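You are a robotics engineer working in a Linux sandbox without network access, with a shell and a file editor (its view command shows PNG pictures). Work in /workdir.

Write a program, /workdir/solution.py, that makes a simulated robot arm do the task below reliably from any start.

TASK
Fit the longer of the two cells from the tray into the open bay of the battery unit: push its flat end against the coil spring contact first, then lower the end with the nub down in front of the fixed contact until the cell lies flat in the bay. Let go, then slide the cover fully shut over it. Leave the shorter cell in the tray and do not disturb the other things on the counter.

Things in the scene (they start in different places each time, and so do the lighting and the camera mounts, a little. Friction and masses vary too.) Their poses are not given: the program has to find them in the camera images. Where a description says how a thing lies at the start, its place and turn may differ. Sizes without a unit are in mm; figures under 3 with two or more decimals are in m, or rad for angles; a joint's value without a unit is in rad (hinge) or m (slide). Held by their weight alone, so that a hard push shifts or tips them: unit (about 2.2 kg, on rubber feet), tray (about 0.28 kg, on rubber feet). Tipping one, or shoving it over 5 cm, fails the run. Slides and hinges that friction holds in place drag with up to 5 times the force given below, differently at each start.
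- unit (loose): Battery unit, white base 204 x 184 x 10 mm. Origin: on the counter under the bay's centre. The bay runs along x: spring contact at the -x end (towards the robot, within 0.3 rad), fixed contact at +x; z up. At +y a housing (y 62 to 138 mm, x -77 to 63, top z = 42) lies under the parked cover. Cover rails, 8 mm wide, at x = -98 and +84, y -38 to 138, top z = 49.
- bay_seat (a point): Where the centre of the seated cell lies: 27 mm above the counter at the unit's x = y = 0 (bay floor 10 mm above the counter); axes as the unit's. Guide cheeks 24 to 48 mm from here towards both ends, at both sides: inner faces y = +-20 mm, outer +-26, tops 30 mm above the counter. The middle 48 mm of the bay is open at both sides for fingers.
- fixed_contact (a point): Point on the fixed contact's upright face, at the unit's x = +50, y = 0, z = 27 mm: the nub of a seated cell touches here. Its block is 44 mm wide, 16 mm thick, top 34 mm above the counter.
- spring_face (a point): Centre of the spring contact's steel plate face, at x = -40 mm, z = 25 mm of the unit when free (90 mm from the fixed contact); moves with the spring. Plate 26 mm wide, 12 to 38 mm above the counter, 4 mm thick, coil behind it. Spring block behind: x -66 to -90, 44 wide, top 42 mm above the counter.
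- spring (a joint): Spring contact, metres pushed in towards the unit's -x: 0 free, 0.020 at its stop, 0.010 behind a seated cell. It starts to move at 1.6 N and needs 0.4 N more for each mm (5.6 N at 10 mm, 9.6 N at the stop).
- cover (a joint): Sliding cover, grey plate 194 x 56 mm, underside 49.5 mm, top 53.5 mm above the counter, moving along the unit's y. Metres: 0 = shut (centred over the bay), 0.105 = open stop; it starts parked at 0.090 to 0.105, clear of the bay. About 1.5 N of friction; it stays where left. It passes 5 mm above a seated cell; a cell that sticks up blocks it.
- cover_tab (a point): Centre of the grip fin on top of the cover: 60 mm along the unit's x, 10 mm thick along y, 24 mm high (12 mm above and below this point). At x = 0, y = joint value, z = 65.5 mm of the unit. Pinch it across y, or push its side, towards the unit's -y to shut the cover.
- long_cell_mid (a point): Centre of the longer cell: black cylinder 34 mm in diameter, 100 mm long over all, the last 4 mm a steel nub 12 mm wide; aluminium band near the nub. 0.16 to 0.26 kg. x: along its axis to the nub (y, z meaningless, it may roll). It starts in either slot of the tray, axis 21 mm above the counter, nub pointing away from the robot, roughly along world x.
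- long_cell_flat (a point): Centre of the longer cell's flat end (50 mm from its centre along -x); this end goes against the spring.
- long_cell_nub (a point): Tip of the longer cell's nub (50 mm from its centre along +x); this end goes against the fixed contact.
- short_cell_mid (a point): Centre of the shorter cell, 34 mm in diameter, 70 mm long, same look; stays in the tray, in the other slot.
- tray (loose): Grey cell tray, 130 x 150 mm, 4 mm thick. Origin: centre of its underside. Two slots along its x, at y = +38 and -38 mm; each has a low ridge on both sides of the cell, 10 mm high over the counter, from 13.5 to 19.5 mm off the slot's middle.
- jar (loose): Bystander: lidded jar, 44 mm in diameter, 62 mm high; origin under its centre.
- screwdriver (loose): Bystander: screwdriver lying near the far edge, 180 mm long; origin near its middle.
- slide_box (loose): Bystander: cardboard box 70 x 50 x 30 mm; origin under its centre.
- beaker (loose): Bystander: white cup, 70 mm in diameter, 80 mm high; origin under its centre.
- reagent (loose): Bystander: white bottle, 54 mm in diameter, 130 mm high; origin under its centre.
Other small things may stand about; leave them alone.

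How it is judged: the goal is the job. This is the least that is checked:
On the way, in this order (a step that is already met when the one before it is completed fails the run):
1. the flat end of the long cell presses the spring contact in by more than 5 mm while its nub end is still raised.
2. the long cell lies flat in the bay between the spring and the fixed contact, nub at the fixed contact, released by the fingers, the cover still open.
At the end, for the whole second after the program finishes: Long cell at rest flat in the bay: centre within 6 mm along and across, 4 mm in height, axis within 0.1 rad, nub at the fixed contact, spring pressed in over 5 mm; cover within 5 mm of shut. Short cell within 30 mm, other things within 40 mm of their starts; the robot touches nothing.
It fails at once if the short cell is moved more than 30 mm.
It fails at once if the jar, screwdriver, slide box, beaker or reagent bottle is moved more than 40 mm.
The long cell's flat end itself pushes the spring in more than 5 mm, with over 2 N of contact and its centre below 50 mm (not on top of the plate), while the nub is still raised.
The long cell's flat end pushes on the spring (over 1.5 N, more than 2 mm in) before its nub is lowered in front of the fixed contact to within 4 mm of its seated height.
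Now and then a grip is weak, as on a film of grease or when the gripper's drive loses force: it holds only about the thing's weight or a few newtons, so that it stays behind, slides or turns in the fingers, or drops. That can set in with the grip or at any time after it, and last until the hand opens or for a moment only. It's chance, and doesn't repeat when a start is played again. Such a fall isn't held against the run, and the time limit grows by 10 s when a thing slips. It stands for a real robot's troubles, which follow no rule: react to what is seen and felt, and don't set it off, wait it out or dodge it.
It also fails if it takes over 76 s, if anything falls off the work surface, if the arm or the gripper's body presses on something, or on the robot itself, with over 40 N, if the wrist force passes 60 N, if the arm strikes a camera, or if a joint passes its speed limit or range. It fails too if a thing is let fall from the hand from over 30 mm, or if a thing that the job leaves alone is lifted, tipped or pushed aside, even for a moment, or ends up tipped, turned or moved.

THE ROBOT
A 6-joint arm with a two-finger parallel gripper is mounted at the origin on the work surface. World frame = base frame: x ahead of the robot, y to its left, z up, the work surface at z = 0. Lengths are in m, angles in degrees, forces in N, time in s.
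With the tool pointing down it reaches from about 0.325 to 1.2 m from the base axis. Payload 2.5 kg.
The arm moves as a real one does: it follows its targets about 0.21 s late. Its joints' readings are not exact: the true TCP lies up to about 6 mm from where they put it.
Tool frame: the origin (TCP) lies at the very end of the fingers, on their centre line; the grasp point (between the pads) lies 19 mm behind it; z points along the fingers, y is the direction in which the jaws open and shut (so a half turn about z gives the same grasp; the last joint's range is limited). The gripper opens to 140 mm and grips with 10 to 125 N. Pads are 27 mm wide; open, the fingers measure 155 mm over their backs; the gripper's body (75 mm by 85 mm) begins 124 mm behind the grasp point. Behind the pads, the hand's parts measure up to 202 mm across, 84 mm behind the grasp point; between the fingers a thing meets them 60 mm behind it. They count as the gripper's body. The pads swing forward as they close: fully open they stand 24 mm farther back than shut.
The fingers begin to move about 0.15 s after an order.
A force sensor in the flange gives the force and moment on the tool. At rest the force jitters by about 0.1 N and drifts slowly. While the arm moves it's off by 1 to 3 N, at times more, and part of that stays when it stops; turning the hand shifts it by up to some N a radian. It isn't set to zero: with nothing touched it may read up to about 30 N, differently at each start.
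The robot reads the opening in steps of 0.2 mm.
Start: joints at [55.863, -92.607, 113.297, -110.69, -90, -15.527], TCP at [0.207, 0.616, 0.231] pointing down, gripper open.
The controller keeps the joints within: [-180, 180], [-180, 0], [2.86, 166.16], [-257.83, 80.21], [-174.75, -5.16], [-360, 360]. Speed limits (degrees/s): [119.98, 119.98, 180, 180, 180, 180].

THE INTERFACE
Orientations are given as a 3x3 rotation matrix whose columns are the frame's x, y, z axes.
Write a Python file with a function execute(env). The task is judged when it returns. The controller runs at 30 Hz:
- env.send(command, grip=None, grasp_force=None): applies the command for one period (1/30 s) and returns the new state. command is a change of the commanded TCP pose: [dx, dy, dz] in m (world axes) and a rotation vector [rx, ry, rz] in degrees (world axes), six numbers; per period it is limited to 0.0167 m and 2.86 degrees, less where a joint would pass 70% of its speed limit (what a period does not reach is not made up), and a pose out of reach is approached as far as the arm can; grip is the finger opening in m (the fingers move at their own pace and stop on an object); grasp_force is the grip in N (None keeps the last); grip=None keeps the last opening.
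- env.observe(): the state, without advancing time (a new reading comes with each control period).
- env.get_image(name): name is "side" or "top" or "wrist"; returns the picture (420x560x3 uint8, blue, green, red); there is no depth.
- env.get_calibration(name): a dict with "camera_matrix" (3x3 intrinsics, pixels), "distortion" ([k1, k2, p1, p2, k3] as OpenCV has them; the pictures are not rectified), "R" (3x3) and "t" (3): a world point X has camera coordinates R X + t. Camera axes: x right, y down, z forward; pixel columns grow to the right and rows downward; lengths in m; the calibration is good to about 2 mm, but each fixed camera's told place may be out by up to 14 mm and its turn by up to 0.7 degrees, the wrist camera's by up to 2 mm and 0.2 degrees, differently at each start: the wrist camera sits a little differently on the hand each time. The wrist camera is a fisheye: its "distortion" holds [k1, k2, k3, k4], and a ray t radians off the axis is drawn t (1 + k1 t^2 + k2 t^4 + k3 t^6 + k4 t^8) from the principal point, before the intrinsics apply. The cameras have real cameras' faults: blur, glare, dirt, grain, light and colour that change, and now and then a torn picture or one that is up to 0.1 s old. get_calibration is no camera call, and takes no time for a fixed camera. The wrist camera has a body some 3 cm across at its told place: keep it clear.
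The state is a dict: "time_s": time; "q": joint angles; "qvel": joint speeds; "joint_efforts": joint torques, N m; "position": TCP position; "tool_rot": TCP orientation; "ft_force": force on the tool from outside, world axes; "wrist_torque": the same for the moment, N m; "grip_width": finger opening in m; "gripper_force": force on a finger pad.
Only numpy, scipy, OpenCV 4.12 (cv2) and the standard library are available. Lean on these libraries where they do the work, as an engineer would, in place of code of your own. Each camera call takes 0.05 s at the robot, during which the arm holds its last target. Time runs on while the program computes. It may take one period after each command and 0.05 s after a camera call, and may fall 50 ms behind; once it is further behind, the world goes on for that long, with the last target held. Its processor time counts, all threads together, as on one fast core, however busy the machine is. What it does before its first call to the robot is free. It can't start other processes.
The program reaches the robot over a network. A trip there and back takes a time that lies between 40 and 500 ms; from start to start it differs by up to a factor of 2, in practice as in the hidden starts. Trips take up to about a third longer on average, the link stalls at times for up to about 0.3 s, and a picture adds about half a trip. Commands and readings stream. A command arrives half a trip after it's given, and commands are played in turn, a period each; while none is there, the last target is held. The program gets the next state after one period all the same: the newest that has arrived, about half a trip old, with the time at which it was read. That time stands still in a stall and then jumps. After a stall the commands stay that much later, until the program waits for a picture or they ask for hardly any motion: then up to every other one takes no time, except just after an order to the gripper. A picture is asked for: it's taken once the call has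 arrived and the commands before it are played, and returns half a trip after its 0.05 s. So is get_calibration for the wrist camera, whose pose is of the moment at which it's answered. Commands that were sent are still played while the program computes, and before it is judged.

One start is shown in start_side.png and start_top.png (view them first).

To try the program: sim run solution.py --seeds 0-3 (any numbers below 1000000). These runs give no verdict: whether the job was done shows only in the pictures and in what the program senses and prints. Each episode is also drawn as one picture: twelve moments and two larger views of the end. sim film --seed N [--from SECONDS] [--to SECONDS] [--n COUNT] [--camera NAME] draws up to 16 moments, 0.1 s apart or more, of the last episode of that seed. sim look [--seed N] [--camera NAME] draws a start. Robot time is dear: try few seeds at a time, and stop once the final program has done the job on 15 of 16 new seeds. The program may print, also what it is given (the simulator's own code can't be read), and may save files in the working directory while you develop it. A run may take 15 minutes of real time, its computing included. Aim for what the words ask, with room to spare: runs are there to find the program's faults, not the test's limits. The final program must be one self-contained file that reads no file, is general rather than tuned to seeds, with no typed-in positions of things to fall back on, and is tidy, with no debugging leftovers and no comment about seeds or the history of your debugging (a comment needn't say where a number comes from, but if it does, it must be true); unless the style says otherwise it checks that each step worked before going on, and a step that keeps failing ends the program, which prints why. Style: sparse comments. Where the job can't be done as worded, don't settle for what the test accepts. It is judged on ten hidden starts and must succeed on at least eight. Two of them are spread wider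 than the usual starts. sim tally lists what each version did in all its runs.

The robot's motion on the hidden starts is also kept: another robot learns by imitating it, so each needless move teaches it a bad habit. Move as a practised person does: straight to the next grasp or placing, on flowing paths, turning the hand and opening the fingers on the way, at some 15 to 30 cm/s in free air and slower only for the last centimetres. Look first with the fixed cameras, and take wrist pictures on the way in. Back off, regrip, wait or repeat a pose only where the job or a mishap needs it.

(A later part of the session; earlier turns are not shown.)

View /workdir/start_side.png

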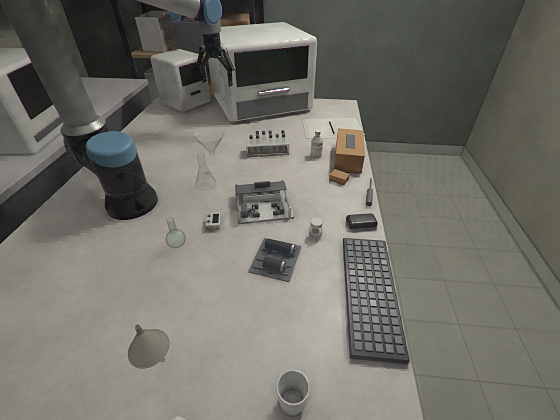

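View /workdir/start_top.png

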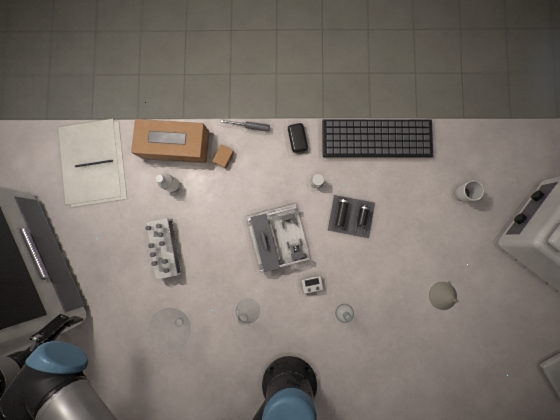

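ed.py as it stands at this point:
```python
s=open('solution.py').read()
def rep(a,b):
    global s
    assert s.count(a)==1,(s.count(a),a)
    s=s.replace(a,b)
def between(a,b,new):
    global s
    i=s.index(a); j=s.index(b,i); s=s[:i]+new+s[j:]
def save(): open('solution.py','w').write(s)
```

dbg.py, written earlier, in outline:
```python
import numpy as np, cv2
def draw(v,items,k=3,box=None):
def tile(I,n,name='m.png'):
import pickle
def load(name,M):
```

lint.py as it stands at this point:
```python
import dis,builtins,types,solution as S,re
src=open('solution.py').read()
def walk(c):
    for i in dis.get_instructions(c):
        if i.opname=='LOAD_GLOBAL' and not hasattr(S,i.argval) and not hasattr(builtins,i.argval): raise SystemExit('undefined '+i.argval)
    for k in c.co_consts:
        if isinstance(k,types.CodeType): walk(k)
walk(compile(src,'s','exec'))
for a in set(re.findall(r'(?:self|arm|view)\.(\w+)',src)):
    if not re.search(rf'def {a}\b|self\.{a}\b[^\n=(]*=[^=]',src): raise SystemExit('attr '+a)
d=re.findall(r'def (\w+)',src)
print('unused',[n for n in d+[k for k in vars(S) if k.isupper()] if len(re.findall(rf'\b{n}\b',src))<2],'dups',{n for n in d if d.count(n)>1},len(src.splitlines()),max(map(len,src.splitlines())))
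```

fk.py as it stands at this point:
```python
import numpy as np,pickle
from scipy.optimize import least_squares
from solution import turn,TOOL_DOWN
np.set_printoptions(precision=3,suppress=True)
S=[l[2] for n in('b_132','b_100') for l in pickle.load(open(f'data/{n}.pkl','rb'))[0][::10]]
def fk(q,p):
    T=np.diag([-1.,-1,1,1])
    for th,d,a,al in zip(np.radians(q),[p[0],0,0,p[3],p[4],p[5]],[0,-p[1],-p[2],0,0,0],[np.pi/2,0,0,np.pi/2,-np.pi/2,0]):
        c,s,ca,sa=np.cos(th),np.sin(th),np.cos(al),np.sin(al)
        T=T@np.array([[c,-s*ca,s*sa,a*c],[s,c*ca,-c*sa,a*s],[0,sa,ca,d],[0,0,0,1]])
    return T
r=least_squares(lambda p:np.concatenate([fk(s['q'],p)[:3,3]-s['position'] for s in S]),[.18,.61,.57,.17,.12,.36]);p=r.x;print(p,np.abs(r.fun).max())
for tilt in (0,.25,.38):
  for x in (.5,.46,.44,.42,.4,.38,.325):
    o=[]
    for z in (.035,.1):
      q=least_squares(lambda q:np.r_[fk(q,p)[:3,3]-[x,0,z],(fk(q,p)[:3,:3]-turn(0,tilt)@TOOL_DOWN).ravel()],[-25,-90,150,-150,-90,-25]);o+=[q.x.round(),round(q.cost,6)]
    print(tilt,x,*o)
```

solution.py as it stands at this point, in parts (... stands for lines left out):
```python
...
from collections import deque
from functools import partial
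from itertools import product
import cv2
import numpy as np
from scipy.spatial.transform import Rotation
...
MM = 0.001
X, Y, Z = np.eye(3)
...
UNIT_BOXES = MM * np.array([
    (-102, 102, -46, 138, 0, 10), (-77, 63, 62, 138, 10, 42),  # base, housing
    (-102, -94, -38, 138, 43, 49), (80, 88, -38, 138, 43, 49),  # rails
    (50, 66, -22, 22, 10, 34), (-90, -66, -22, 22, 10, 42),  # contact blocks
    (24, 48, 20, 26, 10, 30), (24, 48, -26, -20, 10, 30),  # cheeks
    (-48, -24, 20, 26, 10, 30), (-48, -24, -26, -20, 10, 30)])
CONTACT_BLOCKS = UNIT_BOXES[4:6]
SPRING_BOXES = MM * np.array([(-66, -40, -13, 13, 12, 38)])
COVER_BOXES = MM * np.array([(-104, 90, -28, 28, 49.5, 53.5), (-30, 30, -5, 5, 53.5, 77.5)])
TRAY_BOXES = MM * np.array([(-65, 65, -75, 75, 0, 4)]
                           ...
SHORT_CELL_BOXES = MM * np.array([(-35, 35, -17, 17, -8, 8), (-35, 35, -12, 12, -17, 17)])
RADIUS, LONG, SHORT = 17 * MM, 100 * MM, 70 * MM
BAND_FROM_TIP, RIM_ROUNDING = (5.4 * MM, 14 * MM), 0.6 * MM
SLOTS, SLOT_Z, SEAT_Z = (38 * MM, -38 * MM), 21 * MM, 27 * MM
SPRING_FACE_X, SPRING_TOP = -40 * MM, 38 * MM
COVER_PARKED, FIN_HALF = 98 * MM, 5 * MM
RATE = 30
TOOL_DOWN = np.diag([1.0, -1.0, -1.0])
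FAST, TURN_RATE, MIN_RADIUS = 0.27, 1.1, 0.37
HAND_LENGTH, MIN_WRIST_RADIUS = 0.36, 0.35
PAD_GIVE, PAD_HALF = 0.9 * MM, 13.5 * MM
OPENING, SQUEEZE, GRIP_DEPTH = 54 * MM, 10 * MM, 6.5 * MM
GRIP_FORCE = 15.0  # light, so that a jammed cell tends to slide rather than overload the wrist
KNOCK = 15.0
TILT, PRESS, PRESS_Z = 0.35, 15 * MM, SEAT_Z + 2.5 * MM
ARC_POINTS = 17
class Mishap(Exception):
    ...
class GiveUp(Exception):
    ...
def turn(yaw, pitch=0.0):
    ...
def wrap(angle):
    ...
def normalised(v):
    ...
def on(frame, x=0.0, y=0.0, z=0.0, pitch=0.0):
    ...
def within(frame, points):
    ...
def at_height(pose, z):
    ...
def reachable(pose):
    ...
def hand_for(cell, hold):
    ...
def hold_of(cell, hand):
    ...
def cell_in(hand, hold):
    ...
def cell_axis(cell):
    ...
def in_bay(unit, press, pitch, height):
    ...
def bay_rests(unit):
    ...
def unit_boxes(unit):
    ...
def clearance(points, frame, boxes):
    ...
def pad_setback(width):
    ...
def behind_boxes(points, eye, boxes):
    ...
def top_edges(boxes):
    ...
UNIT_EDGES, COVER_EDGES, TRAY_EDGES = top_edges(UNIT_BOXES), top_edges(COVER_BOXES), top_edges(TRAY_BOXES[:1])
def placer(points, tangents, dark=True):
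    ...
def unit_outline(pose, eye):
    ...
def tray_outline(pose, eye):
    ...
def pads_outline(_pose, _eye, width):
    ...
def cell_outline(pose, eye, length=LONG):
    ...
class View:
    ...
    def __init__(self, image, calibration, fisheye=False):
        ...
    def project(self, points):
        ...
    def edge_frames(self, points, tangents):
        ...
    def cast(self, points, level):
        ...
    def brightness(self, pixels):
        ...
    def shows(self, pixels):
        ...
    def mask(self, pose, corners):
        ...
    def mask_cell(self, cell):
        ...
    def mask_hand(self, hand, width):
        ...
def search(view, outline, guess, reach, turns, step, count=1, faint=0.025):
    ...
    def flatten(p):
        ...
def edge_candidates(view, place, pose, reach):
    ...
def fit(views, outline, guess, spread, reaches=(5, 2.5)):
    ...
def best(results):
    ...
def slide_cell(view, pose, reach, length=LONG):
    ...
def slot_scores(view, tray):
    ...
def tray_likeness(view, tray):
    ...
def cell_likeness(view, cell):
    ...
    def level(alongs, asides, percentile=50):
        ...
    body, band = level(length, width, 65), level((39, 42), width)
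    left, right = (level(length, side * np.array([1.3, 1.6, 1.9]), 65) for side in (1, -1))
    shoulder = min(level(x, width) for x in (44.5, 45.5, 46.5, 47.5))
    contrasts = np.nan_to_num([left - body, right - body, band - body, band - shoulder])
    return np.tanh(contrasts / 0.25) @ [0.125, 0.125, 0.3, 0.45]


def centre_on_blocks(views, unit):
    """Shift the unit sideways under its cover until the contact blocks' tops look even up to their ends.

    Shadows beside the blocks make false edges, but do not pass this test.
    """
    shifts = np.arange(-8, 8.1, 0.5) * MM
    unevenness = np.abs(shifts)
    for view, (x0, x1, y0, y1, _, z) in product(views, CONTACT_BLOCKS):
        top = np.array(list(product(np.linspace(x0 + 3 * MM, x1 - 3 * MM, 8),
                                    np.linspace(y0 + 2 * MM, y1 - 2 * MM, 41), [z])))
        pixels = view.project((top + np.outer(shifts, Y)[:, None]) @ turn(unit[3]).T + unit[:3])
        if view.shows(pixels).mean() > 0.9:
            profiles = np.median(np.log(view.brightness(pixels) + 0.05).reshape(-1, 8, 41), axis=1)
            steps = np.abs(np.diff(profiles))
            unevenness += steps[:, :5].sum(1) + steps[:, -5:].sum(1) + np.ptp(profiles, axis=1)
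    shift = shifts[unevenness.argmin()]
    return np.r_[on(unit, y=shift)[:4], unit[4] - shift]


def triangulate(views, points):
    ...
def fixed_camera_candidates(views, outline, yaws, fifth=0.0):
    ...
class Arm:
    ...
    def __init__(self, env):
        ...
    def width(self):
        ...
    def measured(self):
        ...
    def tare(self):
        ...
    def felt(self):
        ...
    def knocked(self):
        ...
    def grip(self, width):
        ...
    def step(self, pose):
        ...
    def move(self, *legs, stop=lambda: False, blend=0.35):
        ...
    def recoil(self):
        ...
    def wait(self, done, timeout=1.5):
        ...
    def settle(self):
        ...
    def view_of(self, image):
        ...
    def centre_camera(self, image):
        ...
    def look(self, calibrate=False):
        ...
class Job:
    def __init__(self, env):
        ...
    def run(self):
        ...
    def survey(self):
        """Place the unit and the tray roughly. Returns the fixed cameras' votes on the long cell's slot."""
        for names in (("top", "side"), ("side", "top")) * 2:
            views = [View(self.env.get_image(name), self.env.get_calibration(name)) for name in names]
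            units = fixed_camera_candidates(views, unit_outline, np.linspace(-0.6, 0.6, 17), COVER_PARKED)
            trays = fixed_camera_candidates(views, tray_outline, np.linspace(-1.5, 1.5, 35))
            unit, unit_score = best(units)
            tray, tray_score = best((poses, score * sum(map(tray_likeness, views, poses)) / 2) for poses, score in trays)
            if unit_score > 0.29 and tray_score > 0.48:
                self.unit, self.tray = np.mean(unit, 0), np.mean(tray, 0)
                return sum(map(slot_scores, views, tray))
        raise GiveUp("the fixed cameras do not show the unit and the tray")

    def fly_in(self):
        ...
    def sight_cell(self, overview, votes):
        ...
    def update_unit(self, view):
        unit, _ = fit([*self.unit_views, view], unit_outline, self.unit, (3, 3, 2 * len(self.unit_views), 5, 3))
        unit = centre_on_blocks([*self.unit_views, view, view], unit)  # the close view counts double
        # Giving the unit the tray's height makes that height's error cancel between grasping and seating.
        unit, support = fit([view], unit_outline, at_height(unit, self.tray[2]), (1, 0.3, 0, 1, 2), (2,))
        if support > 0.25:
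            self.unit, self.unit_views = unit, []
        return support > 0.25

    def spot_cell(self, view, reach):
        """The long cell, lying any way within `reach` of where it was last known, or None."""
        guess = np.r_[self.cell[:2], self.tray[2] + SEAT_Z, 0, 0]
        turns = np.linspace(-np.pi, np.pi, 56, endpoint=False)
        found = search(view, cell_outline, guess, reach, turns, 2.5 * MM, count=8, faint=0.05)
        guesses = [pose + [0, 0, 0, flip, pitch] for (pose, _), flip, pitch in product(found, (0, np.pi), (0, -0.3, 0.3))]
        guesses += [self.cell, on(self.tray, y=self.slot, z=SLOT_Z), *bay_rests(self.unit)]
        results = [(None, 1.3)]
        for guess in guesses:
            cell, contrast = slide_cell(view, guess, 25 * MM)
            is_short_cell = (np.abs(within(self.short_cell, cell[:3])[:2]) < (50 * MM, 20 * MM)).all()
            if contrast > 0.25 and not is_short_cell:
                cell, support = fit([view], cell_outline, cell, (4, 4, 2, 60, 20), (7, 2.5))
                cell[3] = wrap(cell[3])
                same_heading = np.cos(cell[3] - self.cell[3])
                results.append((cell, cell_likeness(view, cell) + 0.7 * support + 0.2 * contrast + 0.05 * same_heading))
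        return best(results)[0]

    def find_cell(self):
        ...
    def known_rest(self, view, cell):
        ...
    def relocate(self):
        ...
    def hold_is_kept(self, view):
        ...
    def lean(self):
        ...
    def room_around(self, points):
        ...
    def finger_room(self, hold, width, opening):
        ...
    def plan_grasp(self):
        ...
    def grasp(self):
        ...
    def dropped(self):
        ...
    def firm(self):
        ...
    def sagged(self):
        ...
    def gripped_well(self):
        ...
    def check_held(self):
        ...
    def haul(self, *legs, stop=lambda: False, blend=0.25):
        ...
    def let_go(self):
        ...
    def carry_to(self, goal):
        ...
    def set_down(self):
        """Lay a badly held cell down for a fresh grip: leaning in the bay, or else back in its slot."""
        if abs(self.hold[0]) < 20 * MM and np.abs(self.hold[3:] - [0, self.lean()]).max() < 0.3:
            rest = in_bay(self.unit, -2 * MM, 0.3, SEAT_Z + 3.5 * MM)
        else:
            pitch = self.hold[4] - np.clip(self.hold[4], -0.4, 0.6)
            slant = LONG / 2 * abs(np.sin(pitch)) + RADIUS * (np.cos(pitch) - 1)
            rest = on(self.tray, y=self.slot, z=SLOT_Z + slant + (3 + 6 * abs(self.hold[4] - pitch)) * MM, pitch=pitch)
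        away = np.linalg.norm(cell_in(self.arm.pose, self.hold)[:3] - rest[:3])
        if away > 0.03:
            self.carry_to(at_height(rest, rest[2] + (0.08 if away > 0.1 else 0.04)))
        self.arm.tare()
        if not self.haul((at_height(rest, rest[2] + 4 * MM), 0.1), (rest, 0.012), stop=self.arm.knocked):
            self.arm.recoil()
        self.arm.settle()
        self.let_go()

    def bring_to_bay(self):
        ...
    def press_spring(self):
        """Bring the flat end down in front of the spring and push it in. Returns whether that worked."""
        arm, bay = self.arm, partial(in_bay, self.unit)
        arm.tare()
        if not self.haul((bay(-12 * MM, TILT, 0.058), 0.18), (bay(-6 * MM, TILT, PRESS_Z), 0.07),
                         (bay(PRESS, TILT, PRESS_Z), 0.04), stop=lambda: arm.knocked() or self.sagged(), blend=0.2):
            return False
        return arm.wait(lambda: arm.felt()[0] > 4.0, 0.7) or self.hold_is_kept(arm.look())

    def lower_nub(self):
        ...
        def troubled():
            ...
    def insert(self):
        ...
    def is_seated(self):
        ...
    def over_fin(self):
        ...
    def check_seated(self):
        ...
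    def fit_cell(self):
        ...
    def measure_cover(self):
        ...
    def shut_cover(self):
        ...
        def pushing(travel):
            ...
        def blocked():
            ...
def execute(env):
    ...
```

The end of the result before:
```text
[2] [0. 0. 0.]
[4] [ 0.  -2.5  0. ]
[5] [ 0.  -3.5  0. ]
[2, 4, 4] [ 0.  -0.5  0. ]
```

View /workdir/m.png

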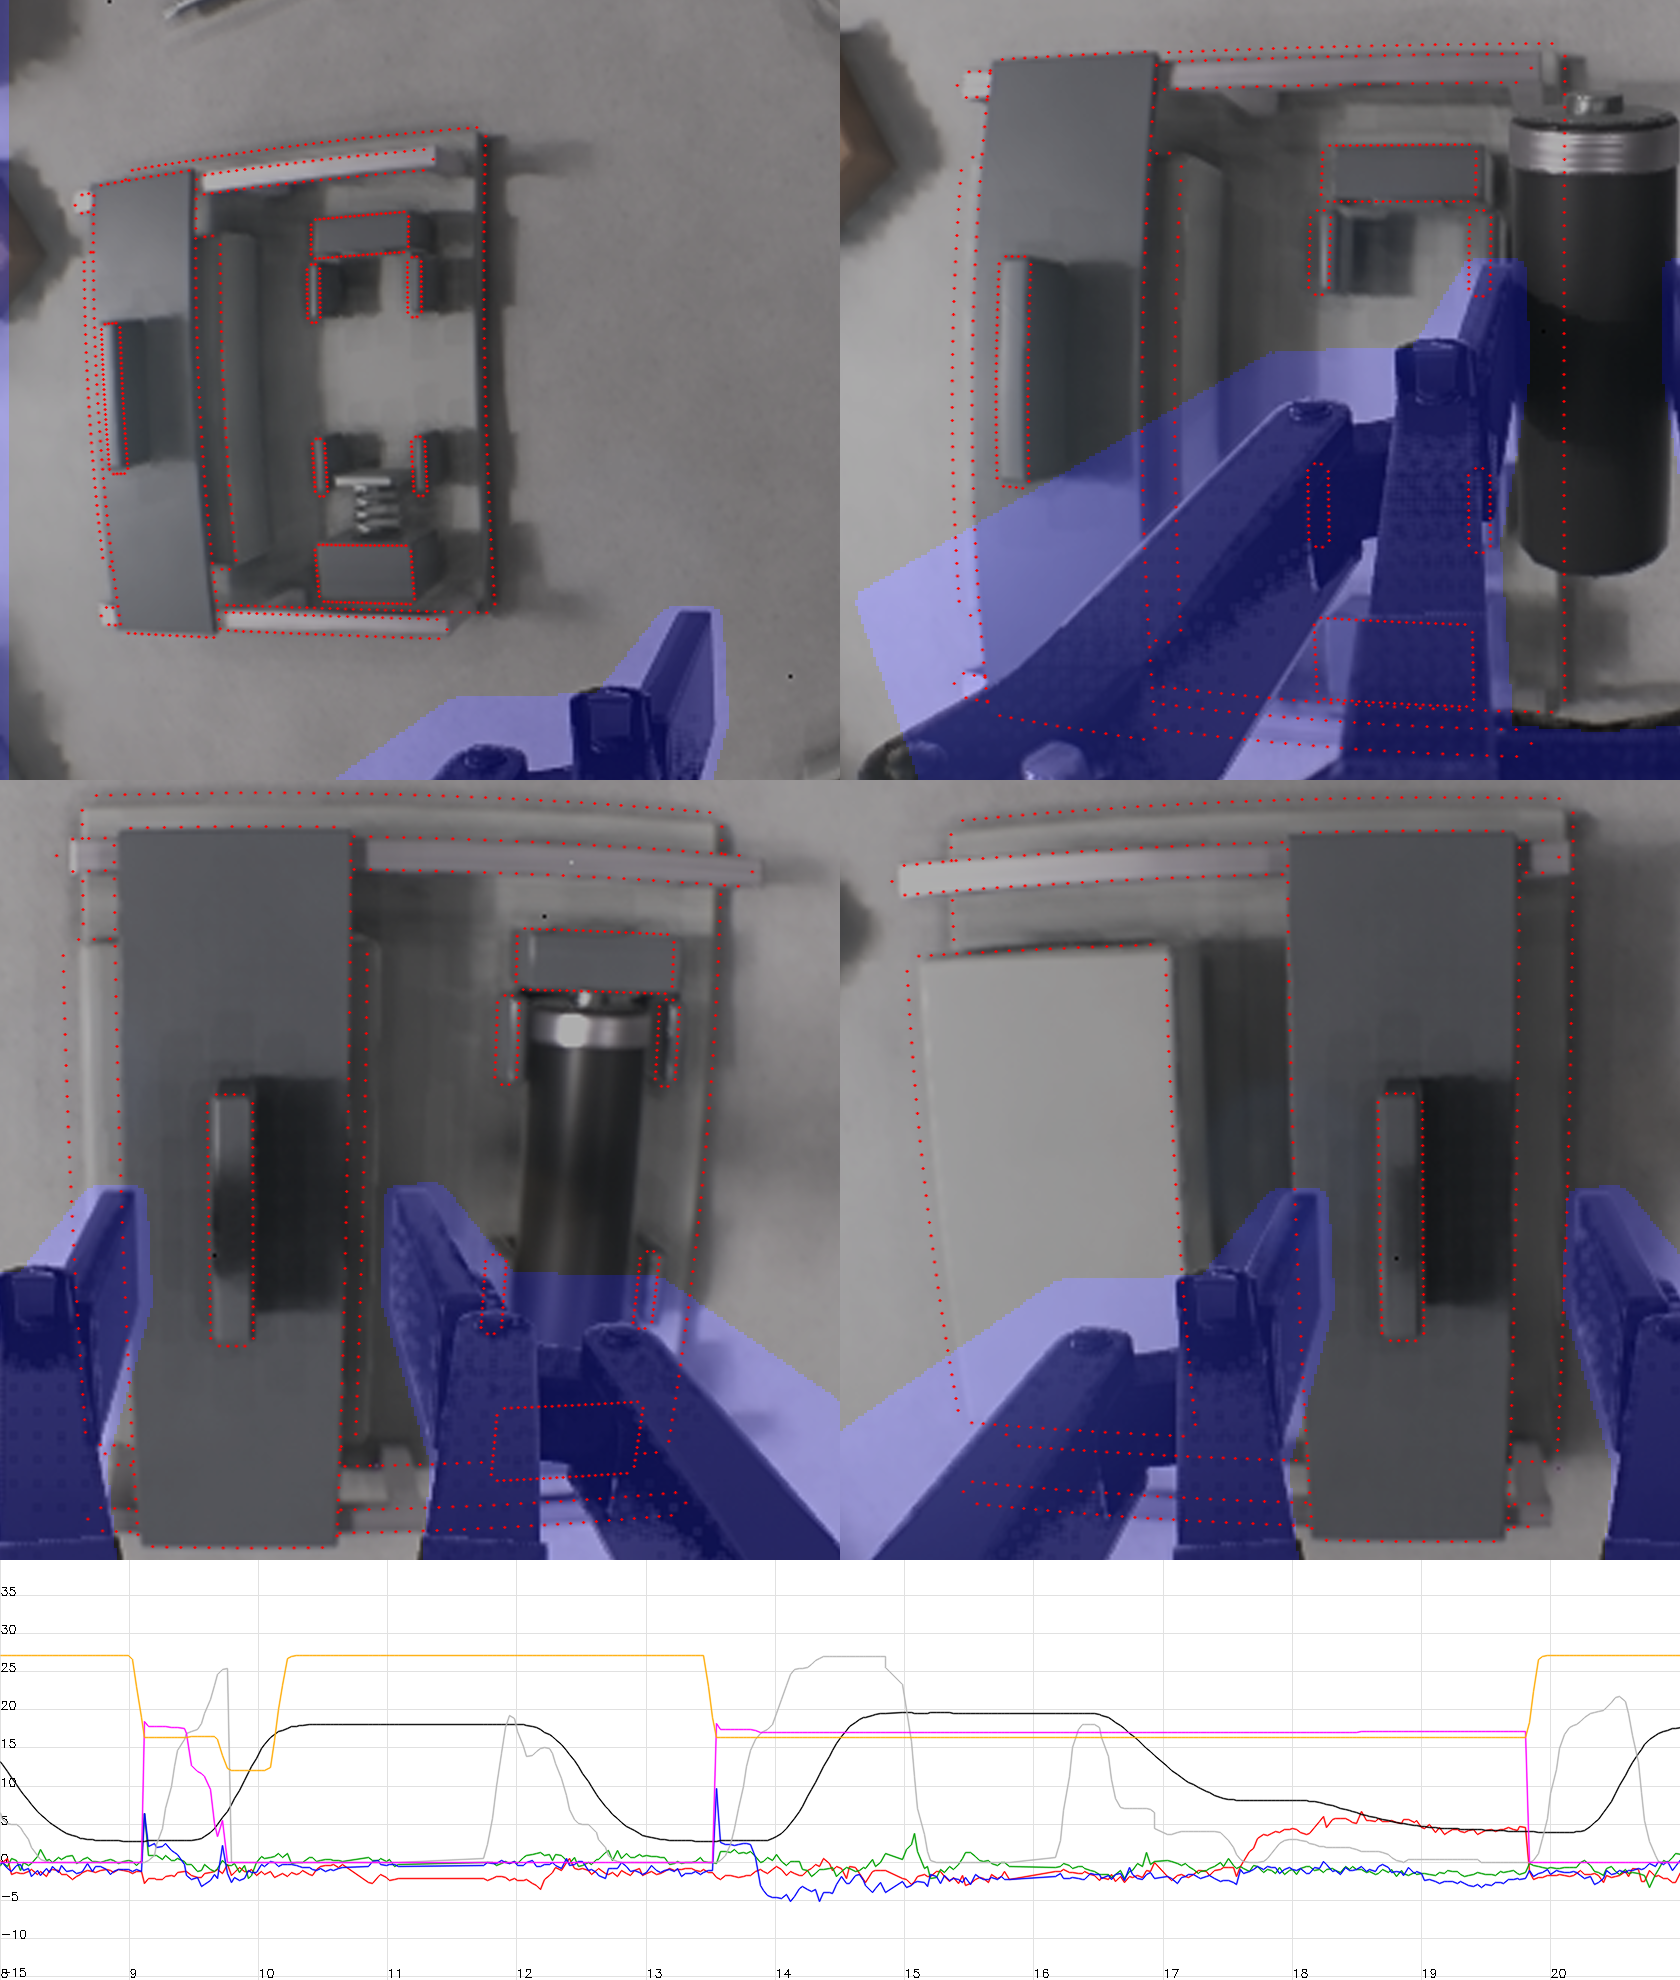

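```bash
cd /workdir; python3 - <<'E'
from ed import *
rep('def centre_on_blocks(views, unit):','def centre_on_blocks(views, unit, reach=8 * MM):')
rep('np.arange(-8, 8.1, 0.5) * MM','np.linspace(-reach, reach, 33)')
rep('centre_on_blocks([*self.unit_views, view, view], unit)  # the close view counts double','centre_on_blocks([*self.unit_views, view], unit)')
rep('''        unit, support = fit([view], unit_outline, at_height(unit, self.tray[2]), (1, 0.3''','''        unit = centre_on_blocks([view], at_height(unit, self.tray[2]), 3.5 * MM)
        unit, support = fit([view], unit_outline, unit, (1, 0.3''')
save()
E
cat > t20.py <<'E'
import solution as S
from solution import *; from dbg import *
class E:
    def __init__(s,V): s.V=V
class A:
    def __init__(s,V): s.V=list(V); s.pose=np.array([.2,.6,.2,1,0])
    def look(s,**k): return s.V.pop(0)
    def move(s,*a,**k): pass
    def grip(s,w): pass
for n in 'a_0 a_1 a_2 b_100 b_115 b_123 b_132 c_108 c_127 c_3 c_4 c_6 h_6 h_115 i_123 i_132 i_100 j_222 j_239 j_246 j_258 j_293'.split():
    log,V=load(n,S); _,pics,cal=pickle.load(open(f'data/{n}.pkl','rb'))
    e=E(V); e.get_image=lambda k:pics[k=='side'][1]; e.get_calibration=lambda k:cal[k][0]
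    J=Job.__new__(Job); J.env=e; J.arm=A(V[2:]); vt=J.survey(); J.sight_cell(J.fly_in(),vt)
    v=[v for v in V[2:] if v.s['gripper_force']>5][0]; v.mask_cell(cell_in(v.hand,np.array([0,0,.006,0,0])))
    J.update_unit(v); u=J.unit.copy(); J.arm.V=[V[-1]]; J.measure_cover()
    print(n,within(u,J.unit[:3])[:2]*1e3,'%.1f'%(J.unit[4]*1e3))
E
python3 lint.py; python3 t20.py | paste - -
```

```text
unused ['execute'] dups {'__init__'} 961 124
a_0 [1.48 0.52] 0.4	a_1 [-0.55  0.45] 1.8
a_2 [0.59 0.83] 0.1	b_100 [-1.1   0.18] -0.7
b_115 [-1.44 -0.11] 1.2	b_123 [ 0.08 -0.5 ] 0.8
b_132 [-0.59 -0.36] 1.0	c_108 [-0.29 -0.18] 0.0
c_127 [-1.18  0.05] 0.5	c_3 [ 0.03 -0.66] 0.8
c_4 [-0.61  0.04] 0.5	c_6 [ 0.17 -3.11] 0.3
h_6 [-0.01 -0.01] 0.1	h_115 [-1.15 -0.33] 0.9
i_123 [ 0.41 -0.39] -0.4	i_132 [-0.58 -0.22] 0.2
i_100 [-0.99  0.19] -0.8	j_222 [-0.39 -0.42] 0.4
j_239 [ 0.11 -0.41] 0.4	j_246 [-0.66  0.54] -0.4
j_258 [0.33 0.06] 0.8	j_293 [-0.03 -0.8 ] 0.3
```

```bash
cd /workdir; python3 - <<'E'
from ed import *
rep('''        guesses = [pose + [0, 0, 0, flip, pitch] for (pose, _), flip, pitch in product(found, (0, np.pi), (0, -0.3, 0.3))]''','''        guesses = [pose + [0, 0, 0, flip, pitch]
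                   for (pose, _), flip, pitch in product(found, (0, np.pi), (0, -0.3, 0.3))]''')
rep('''(bay(PRESS, TILT, PRESS_Z), 0.04), stop=lambda''','''(bay(PRESS, TILT, PRESS_Z), 0.04), stop=lambda''')
rep('''            rest = on(self.tray, y=self.slot, z=SLOT_Z + slant + (3 + 6 * abs(self.hold[4] - pitch)) * MM, pitch=pitch)''','''            margin = (3 + 6 * abs(self.hold[4] - pitch)) * MM
            rest = on(self.tray, y=self.slot, z=SLOT_Z + slant + margin, pitch=pitch)''')
rep('''            tray, tray_score = best((poses, score * sum(map(tray_likeness, views, poses)) / 2) for poses, score in trays)''','''            tray, tray_score = best((poses, score * sum(map(tray_likeness, views, poses)) / 2)
                                    for poses, score in trays)''')
save()
E
awk 'length>120{print FILENAME":"FNR": "$0}' solution.py; python3 lint.py && sim run solution.py --seeds 1000-1007
```

```text
solution.py:257:                  for y, z in ((h + 2, 64 + back), (h + 33, 68 + back), (h, 100 + back), (h / 2, 150), (60, 160), (75, 145))]
unused ['execute'] dups {'__init__'} 964 124
seed 1000: ran (20.4 s, 0.73 s of it while the program computed)
  peaks (forces smoothed over 0.04 s; joint_speed as a share of its limit): {'wrist_N': 9.27, 'joint_speed': 0.36}
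  printed:
    Done: the long cell is seated and the cover is shut.
seed 1001: ran (23.16 s, 0.75 s of it while the program computed)
  peaks (forces smoothed over 0.04 s; joint_speed as a share of its limit): {'wrist_N': 7.25, 'joint_speed': 0.31}
  printed:
    Done: the long cell is seated and the cover is shut.
seed 1002: ran (21.37 s, 0.75 s of it while the program computed)
  peaks (forces smoothed over 0.04 s; joint_speed as a share of its limit): {'wrist_N': 7.53, 'joint_speed': 0.28}
  printed:
    Done: the long cell is seated and the cover is shut.
seed 1003: ran (20.78 s, 0.75 s of it while the program computed)
  peaks (forces smoothed over 0.04 s; joint_speed as a share of its limit): {'wrist_N': 7.0, 'joint_speed': 0.34}
  printed:
    Done: the long cell is seated and the cover is shut.
seed 1004: ran (24.03 s, 0.89 s of it while the program computed)
  peaks (forces smoothed over 0.04 s; joint_speed as a share of its limit): {'wrist_N': 10.64, 'joint_speed': 0.3}
  printed:
    The cover is still 3 mm open.
    Done: the long cell is seated and the cover is shut.
seed 1005: ran (21.99 s, 0.72 s of it while the program computed)
  peaks (forces smoothed over 0.04 s; joint_speed as a share of its limit): {'wrist_N': 7.89, 'joint_speed': 0.37}
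  printed:
    Done: the long cell is seated and the cover is shut.
seed 1006: ran (21.66 s, 0.76 s of it while the program computed)
  peaks (forces smoothed over 0.04 s; joint_speed as a share of its limit): {'wrist_N': 8.67, 'joint_speed': 0.34}
  printed:
    Done: the long cell is seated and the cover is shut.
seed 1007: ran (21.34 s, 0.81 s of it while the program computed)
  peaks (forces smoothed over 0.04 s; joint_speed as a share of its limit): {'wrist_N': 7.6, 'joint_speed': 0.37}
  printed:
    Done: the long cell is seated and the cover is shut.
seed 1000 drawn, picture: /workdir/pics/film_48_1000.png
seed 1001 drawn, picture: /workdir/pics/film_48_1001.png
seed 1002 drawn, picture: /workdir/pics/film_48_1002.png
seed 1003 drawn, picture: /workdir/pics/film_48_1003.png
seed 1004 drawn, picture: /workdir/pics/film_48_1004.png
seed 1005 drawn, picture: /workdir/pics/film_48_1005.png
seed 1006 drawn, picture: /workdir/pics/film_48_1006.png
seed 1007 drawn, picture: /workdir/pics/film_48_1007.png
8 run
```

```bash
cd /workdir; sim film --seed 1004 --from 11.5 --to 23.5 --n 16 --camera wrist; python3 -c "
from dbg import *
tile([cv2.resize(cv2.imread(f'pics/film_48_{s}.png')[675:],None,fx=.8,fy=.8) for s in range(1000,1008)],2)"; ls -t pics | head -2
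```

View /workdir/m.png

```text
picture: /workdir/pics/part_1_1004.png
part_1_1004.png
film_48_1007.png
```

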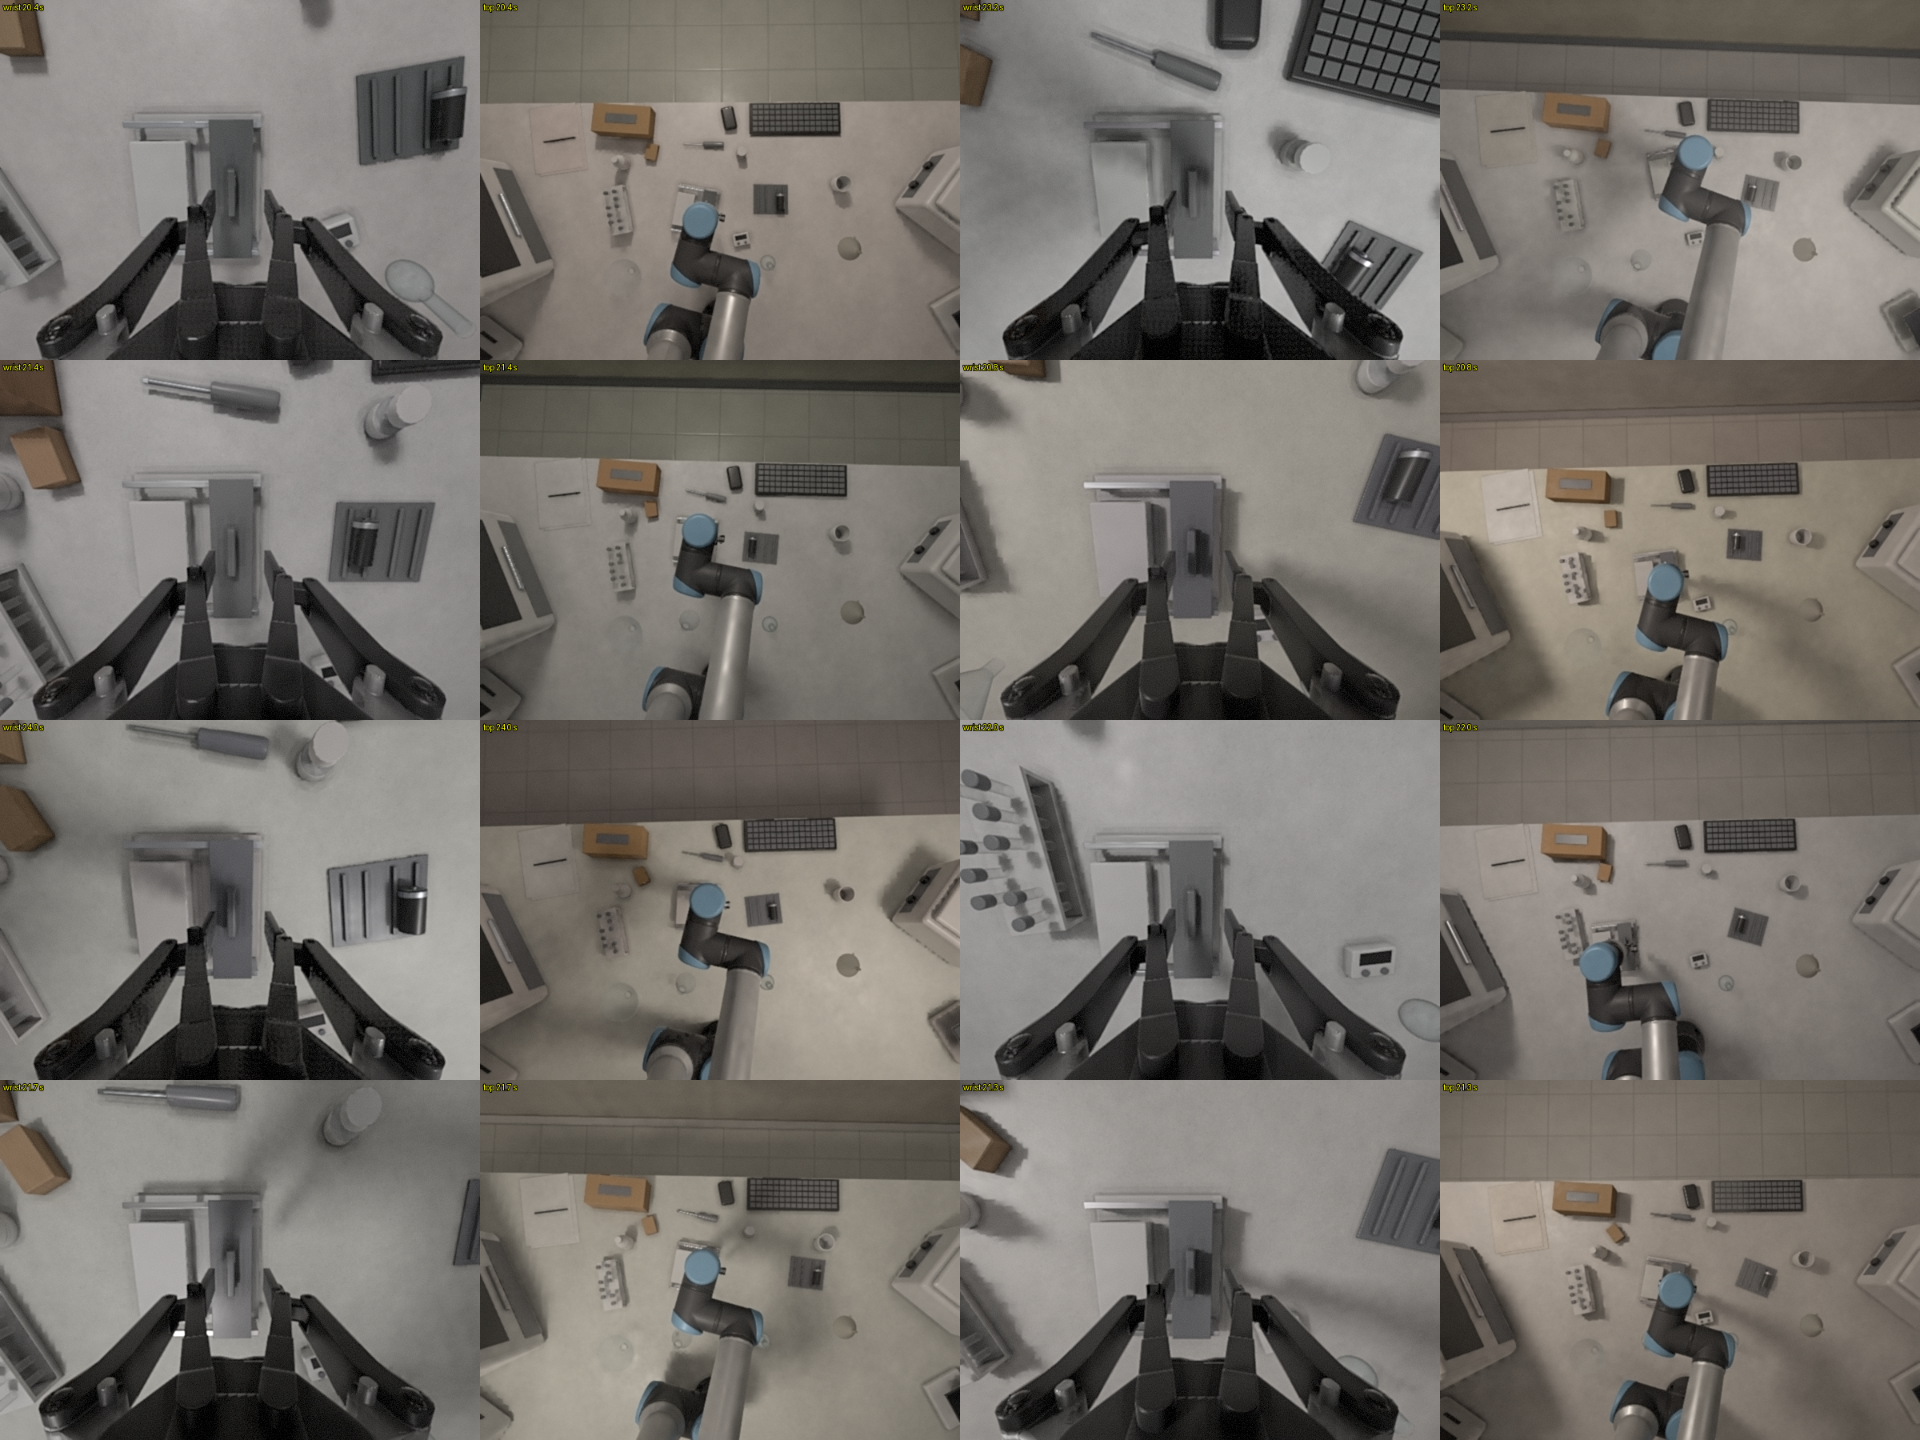

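View /workdir/pics/part_1_1004.png

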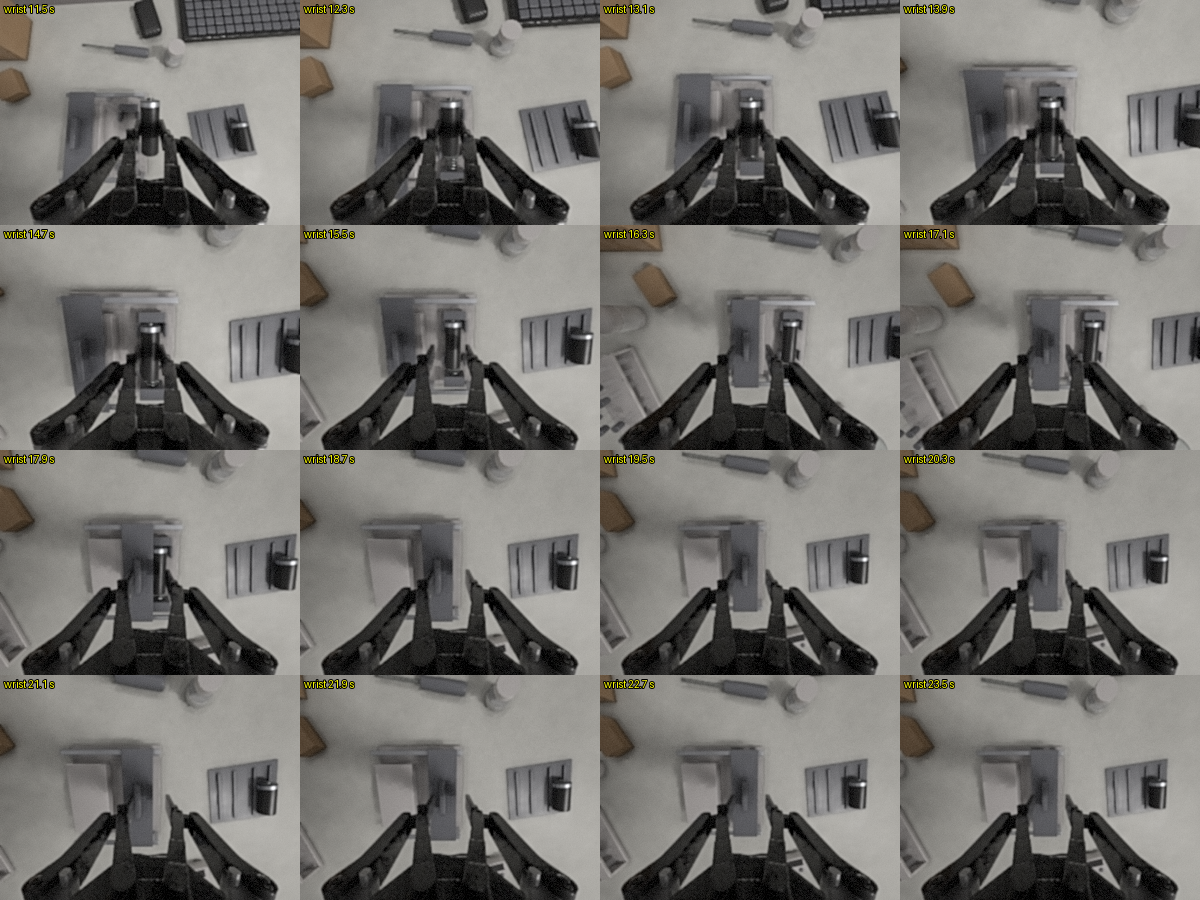

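```bash
cd /workdir; sim run solution.py --seeds 1008-1015 | grep -v drawn; python3 -c "
from dbg import *; import glob
tile([cv2.resize(cv2.imread(glob.glob(f'pics/film_*_{s}.png')[0])[675:],None,fx=.8,fy=.8) for s in range(1008,1016)],2)"; sim tally
```

View /workdir/m.png

```text
seed 1008: ran (21.92 s, 0.71 s of it while the program computed)
  peaks (forces smoothed over 0.04 s; joint_speed as a share of its limit): {'wrist_N': 7.12, 'joint_speed': 0.37}
  printed:
    Done: the long cell is seated and the cover is shut.
seed 1009: ran (21.61 s, 0.75 s of it while the program computed)
  peaks (forces smoothed over 0.04 s; joint_speed as a share of its limit): {'wrist_N': 7.29, 'joint_speed': 0.33}
  printed:
    Done: the long cell is seated and the cover is shut.
seed 1010: ran (20.87 s, 0.74 s of it while the program computed)
  peaks (forces smoothed over 0.04 s; joint_speed as a share of its limit): {'wrist_N': 6.95, 'joint_speed': 0.3}
  printed:
    Done: the long cell is seated and the cover is shut.
seed 1011: ran (22.79 s, 0.78 s of it while the program computed)
  peaks (forces smoothed over 0.04 s; joint_speed as a share of its limit): {'wrist_N': 14.18, 'joint_speed': 0.45}
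  printed:
    Done: the long cell is seated and the cover is shut.
seed 1012: ran (25.42 s, 1.03 s of it while the program computed)
  peaks (forces smoothed over 0.04 s; joint_speed as a share of its limit): {'wrist_N': 7.3, 'joint_speed': 0.35}
  printed:
    At 9.6 s: the cell slipped out of the fingers.
    Done: the long cell is seated and the cover is shut.
seed 1013: ran (20.32 s, 0.78 s of it while the program computed)
  peaks (forces smoothed over 0.04 s; joint_speed as a share of its limit): {'wrist_N': 6.92, 'joint_speed': 0.29}
  printed:
    Done: the long cell is seated and the cover is shut.
seed 1014: ran (20.14 s, 0.8 s of it while the program computed)
  peaks (forces smoothed over 0.04 s; joint_speed as a share of its limit): {'wrist_N': 7.18, 'joint_speed': 0.32}
  printed:
    Done: the long cell is seated and the cover is shut.
seed 1015: ran (21.84 s, 0.77 s of it while the program computed)
  peaks (forces smoothed over 0.04 s; joint_speed as a share of its limit): {'wrist_N': 7.11, 'joint_speed': 0.46}
  printed:
    Done: the long cell is seated and the cover is shut.
8 run
versions 1-1: 1 runs
version 2, p1.py: 1 runs, on seeds 0; peak wrist force 2 N, highest fall 0 mm, largest shift of a thing to be left alone 0 mm
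version 3, dev.py: 3 runs, on seeds 0-2; peak wrist force 40 N, highest fall 0 mm, largest shift of a thing to be left alone 1 mm
version 4, dev.py: 5 runs, on seeds 100,108,115,123,132; peak wrist force 29 N, highest fall 0 mm, largest shift of a thing to be left alone 3 mm
version 5, dev.py: 6 runs, on seeds 3-6,108,127; peak wrist force 28 N, highest fall 0 mm, largest shift of a thing to be left alone 3 mm
version 6, fault.py: 4 runs, on seeds 0-2,4; peak wrist force 62 N, highest fall 49 mm, largest shift of a thing to be left alone 0 mm
version 7, fault.py: 5 runs, on seeds 0-2,5-6; peak wrist force 14 N, highest fall 59 mm, largest shift of a thing to be left alone 0 mm
version 8, fault.py: 3 runs, on seeds 2,5-6; peak wrist force 61 N, highest fall 40 mm, largest shift of a thing to be left alone 1 mm
version 9, fault.py: 4 runs, on seeds 3,6,115,123; peak wrist force 60 N, highest fall 59 mm, largest shift of a thing to be left alone 23 mm
version 10, fault.py: 3 runs, on seeds 100,123,132; peak wrist force 44 N, highest fall 50 mm, largest shift of a thing to be left alone 0 mm
version 11, lean.py: 1 runs, on seeds 293; peak wrist force 7 N, highest fall 0 mm, largest shift of a thing to be left alone 0 mm
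version 12, dev.py: 4 runs, on seeds 222,239,246,258; peak wrist force 12 N, highest fall 0 mm, largest shift of a thing to be left alone 0 mm
version 13, solution.py as it stands: 16 runs, on seeds 1000-1015; peak wrist force 14 N, highest fall 0 mm, largest shift of a thing to be left alone 1 mm
```

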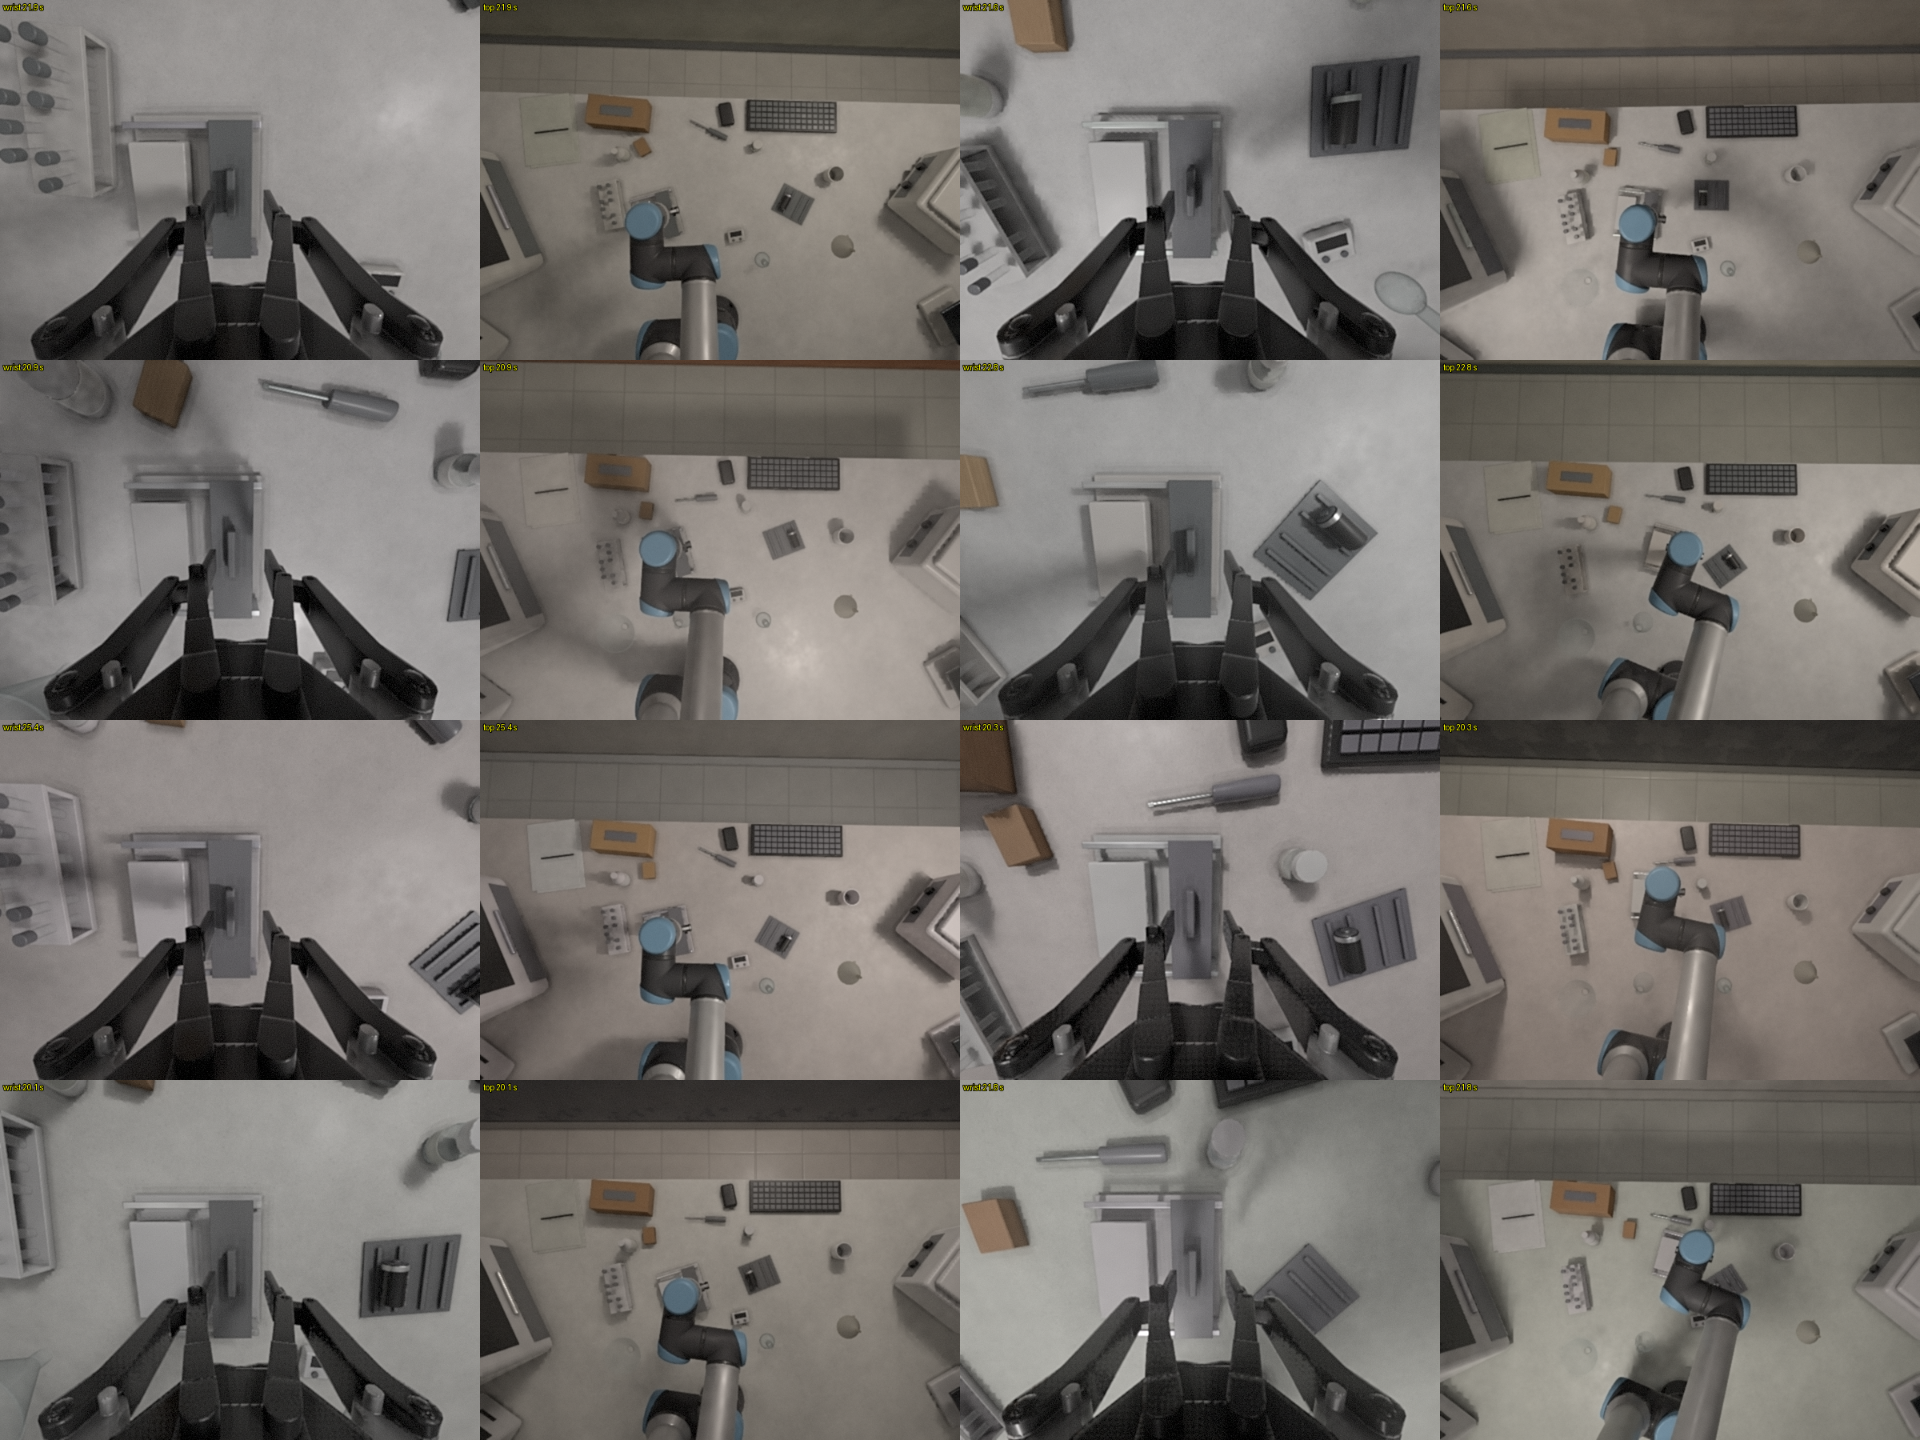

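```bash
cd /workdir; mkdir -p scratch; for f in *; do case $f in solution.py|start_*.png|pics|scratch) ;; *) mv $f scratch/;; esac; done; ls; grep -nE "open\(|pickle|imread|seed" solution.py; sim tally | tail -1
```

```text
pics
scratch
solution.py
start_side.png
start_top.png
version 13, solution.py as it stands: 16 runs, on seeds 1000-1015; peak wrist force 14 N, highest fall 0 mm, largest shift of a thing to be left alone 1 mm
```

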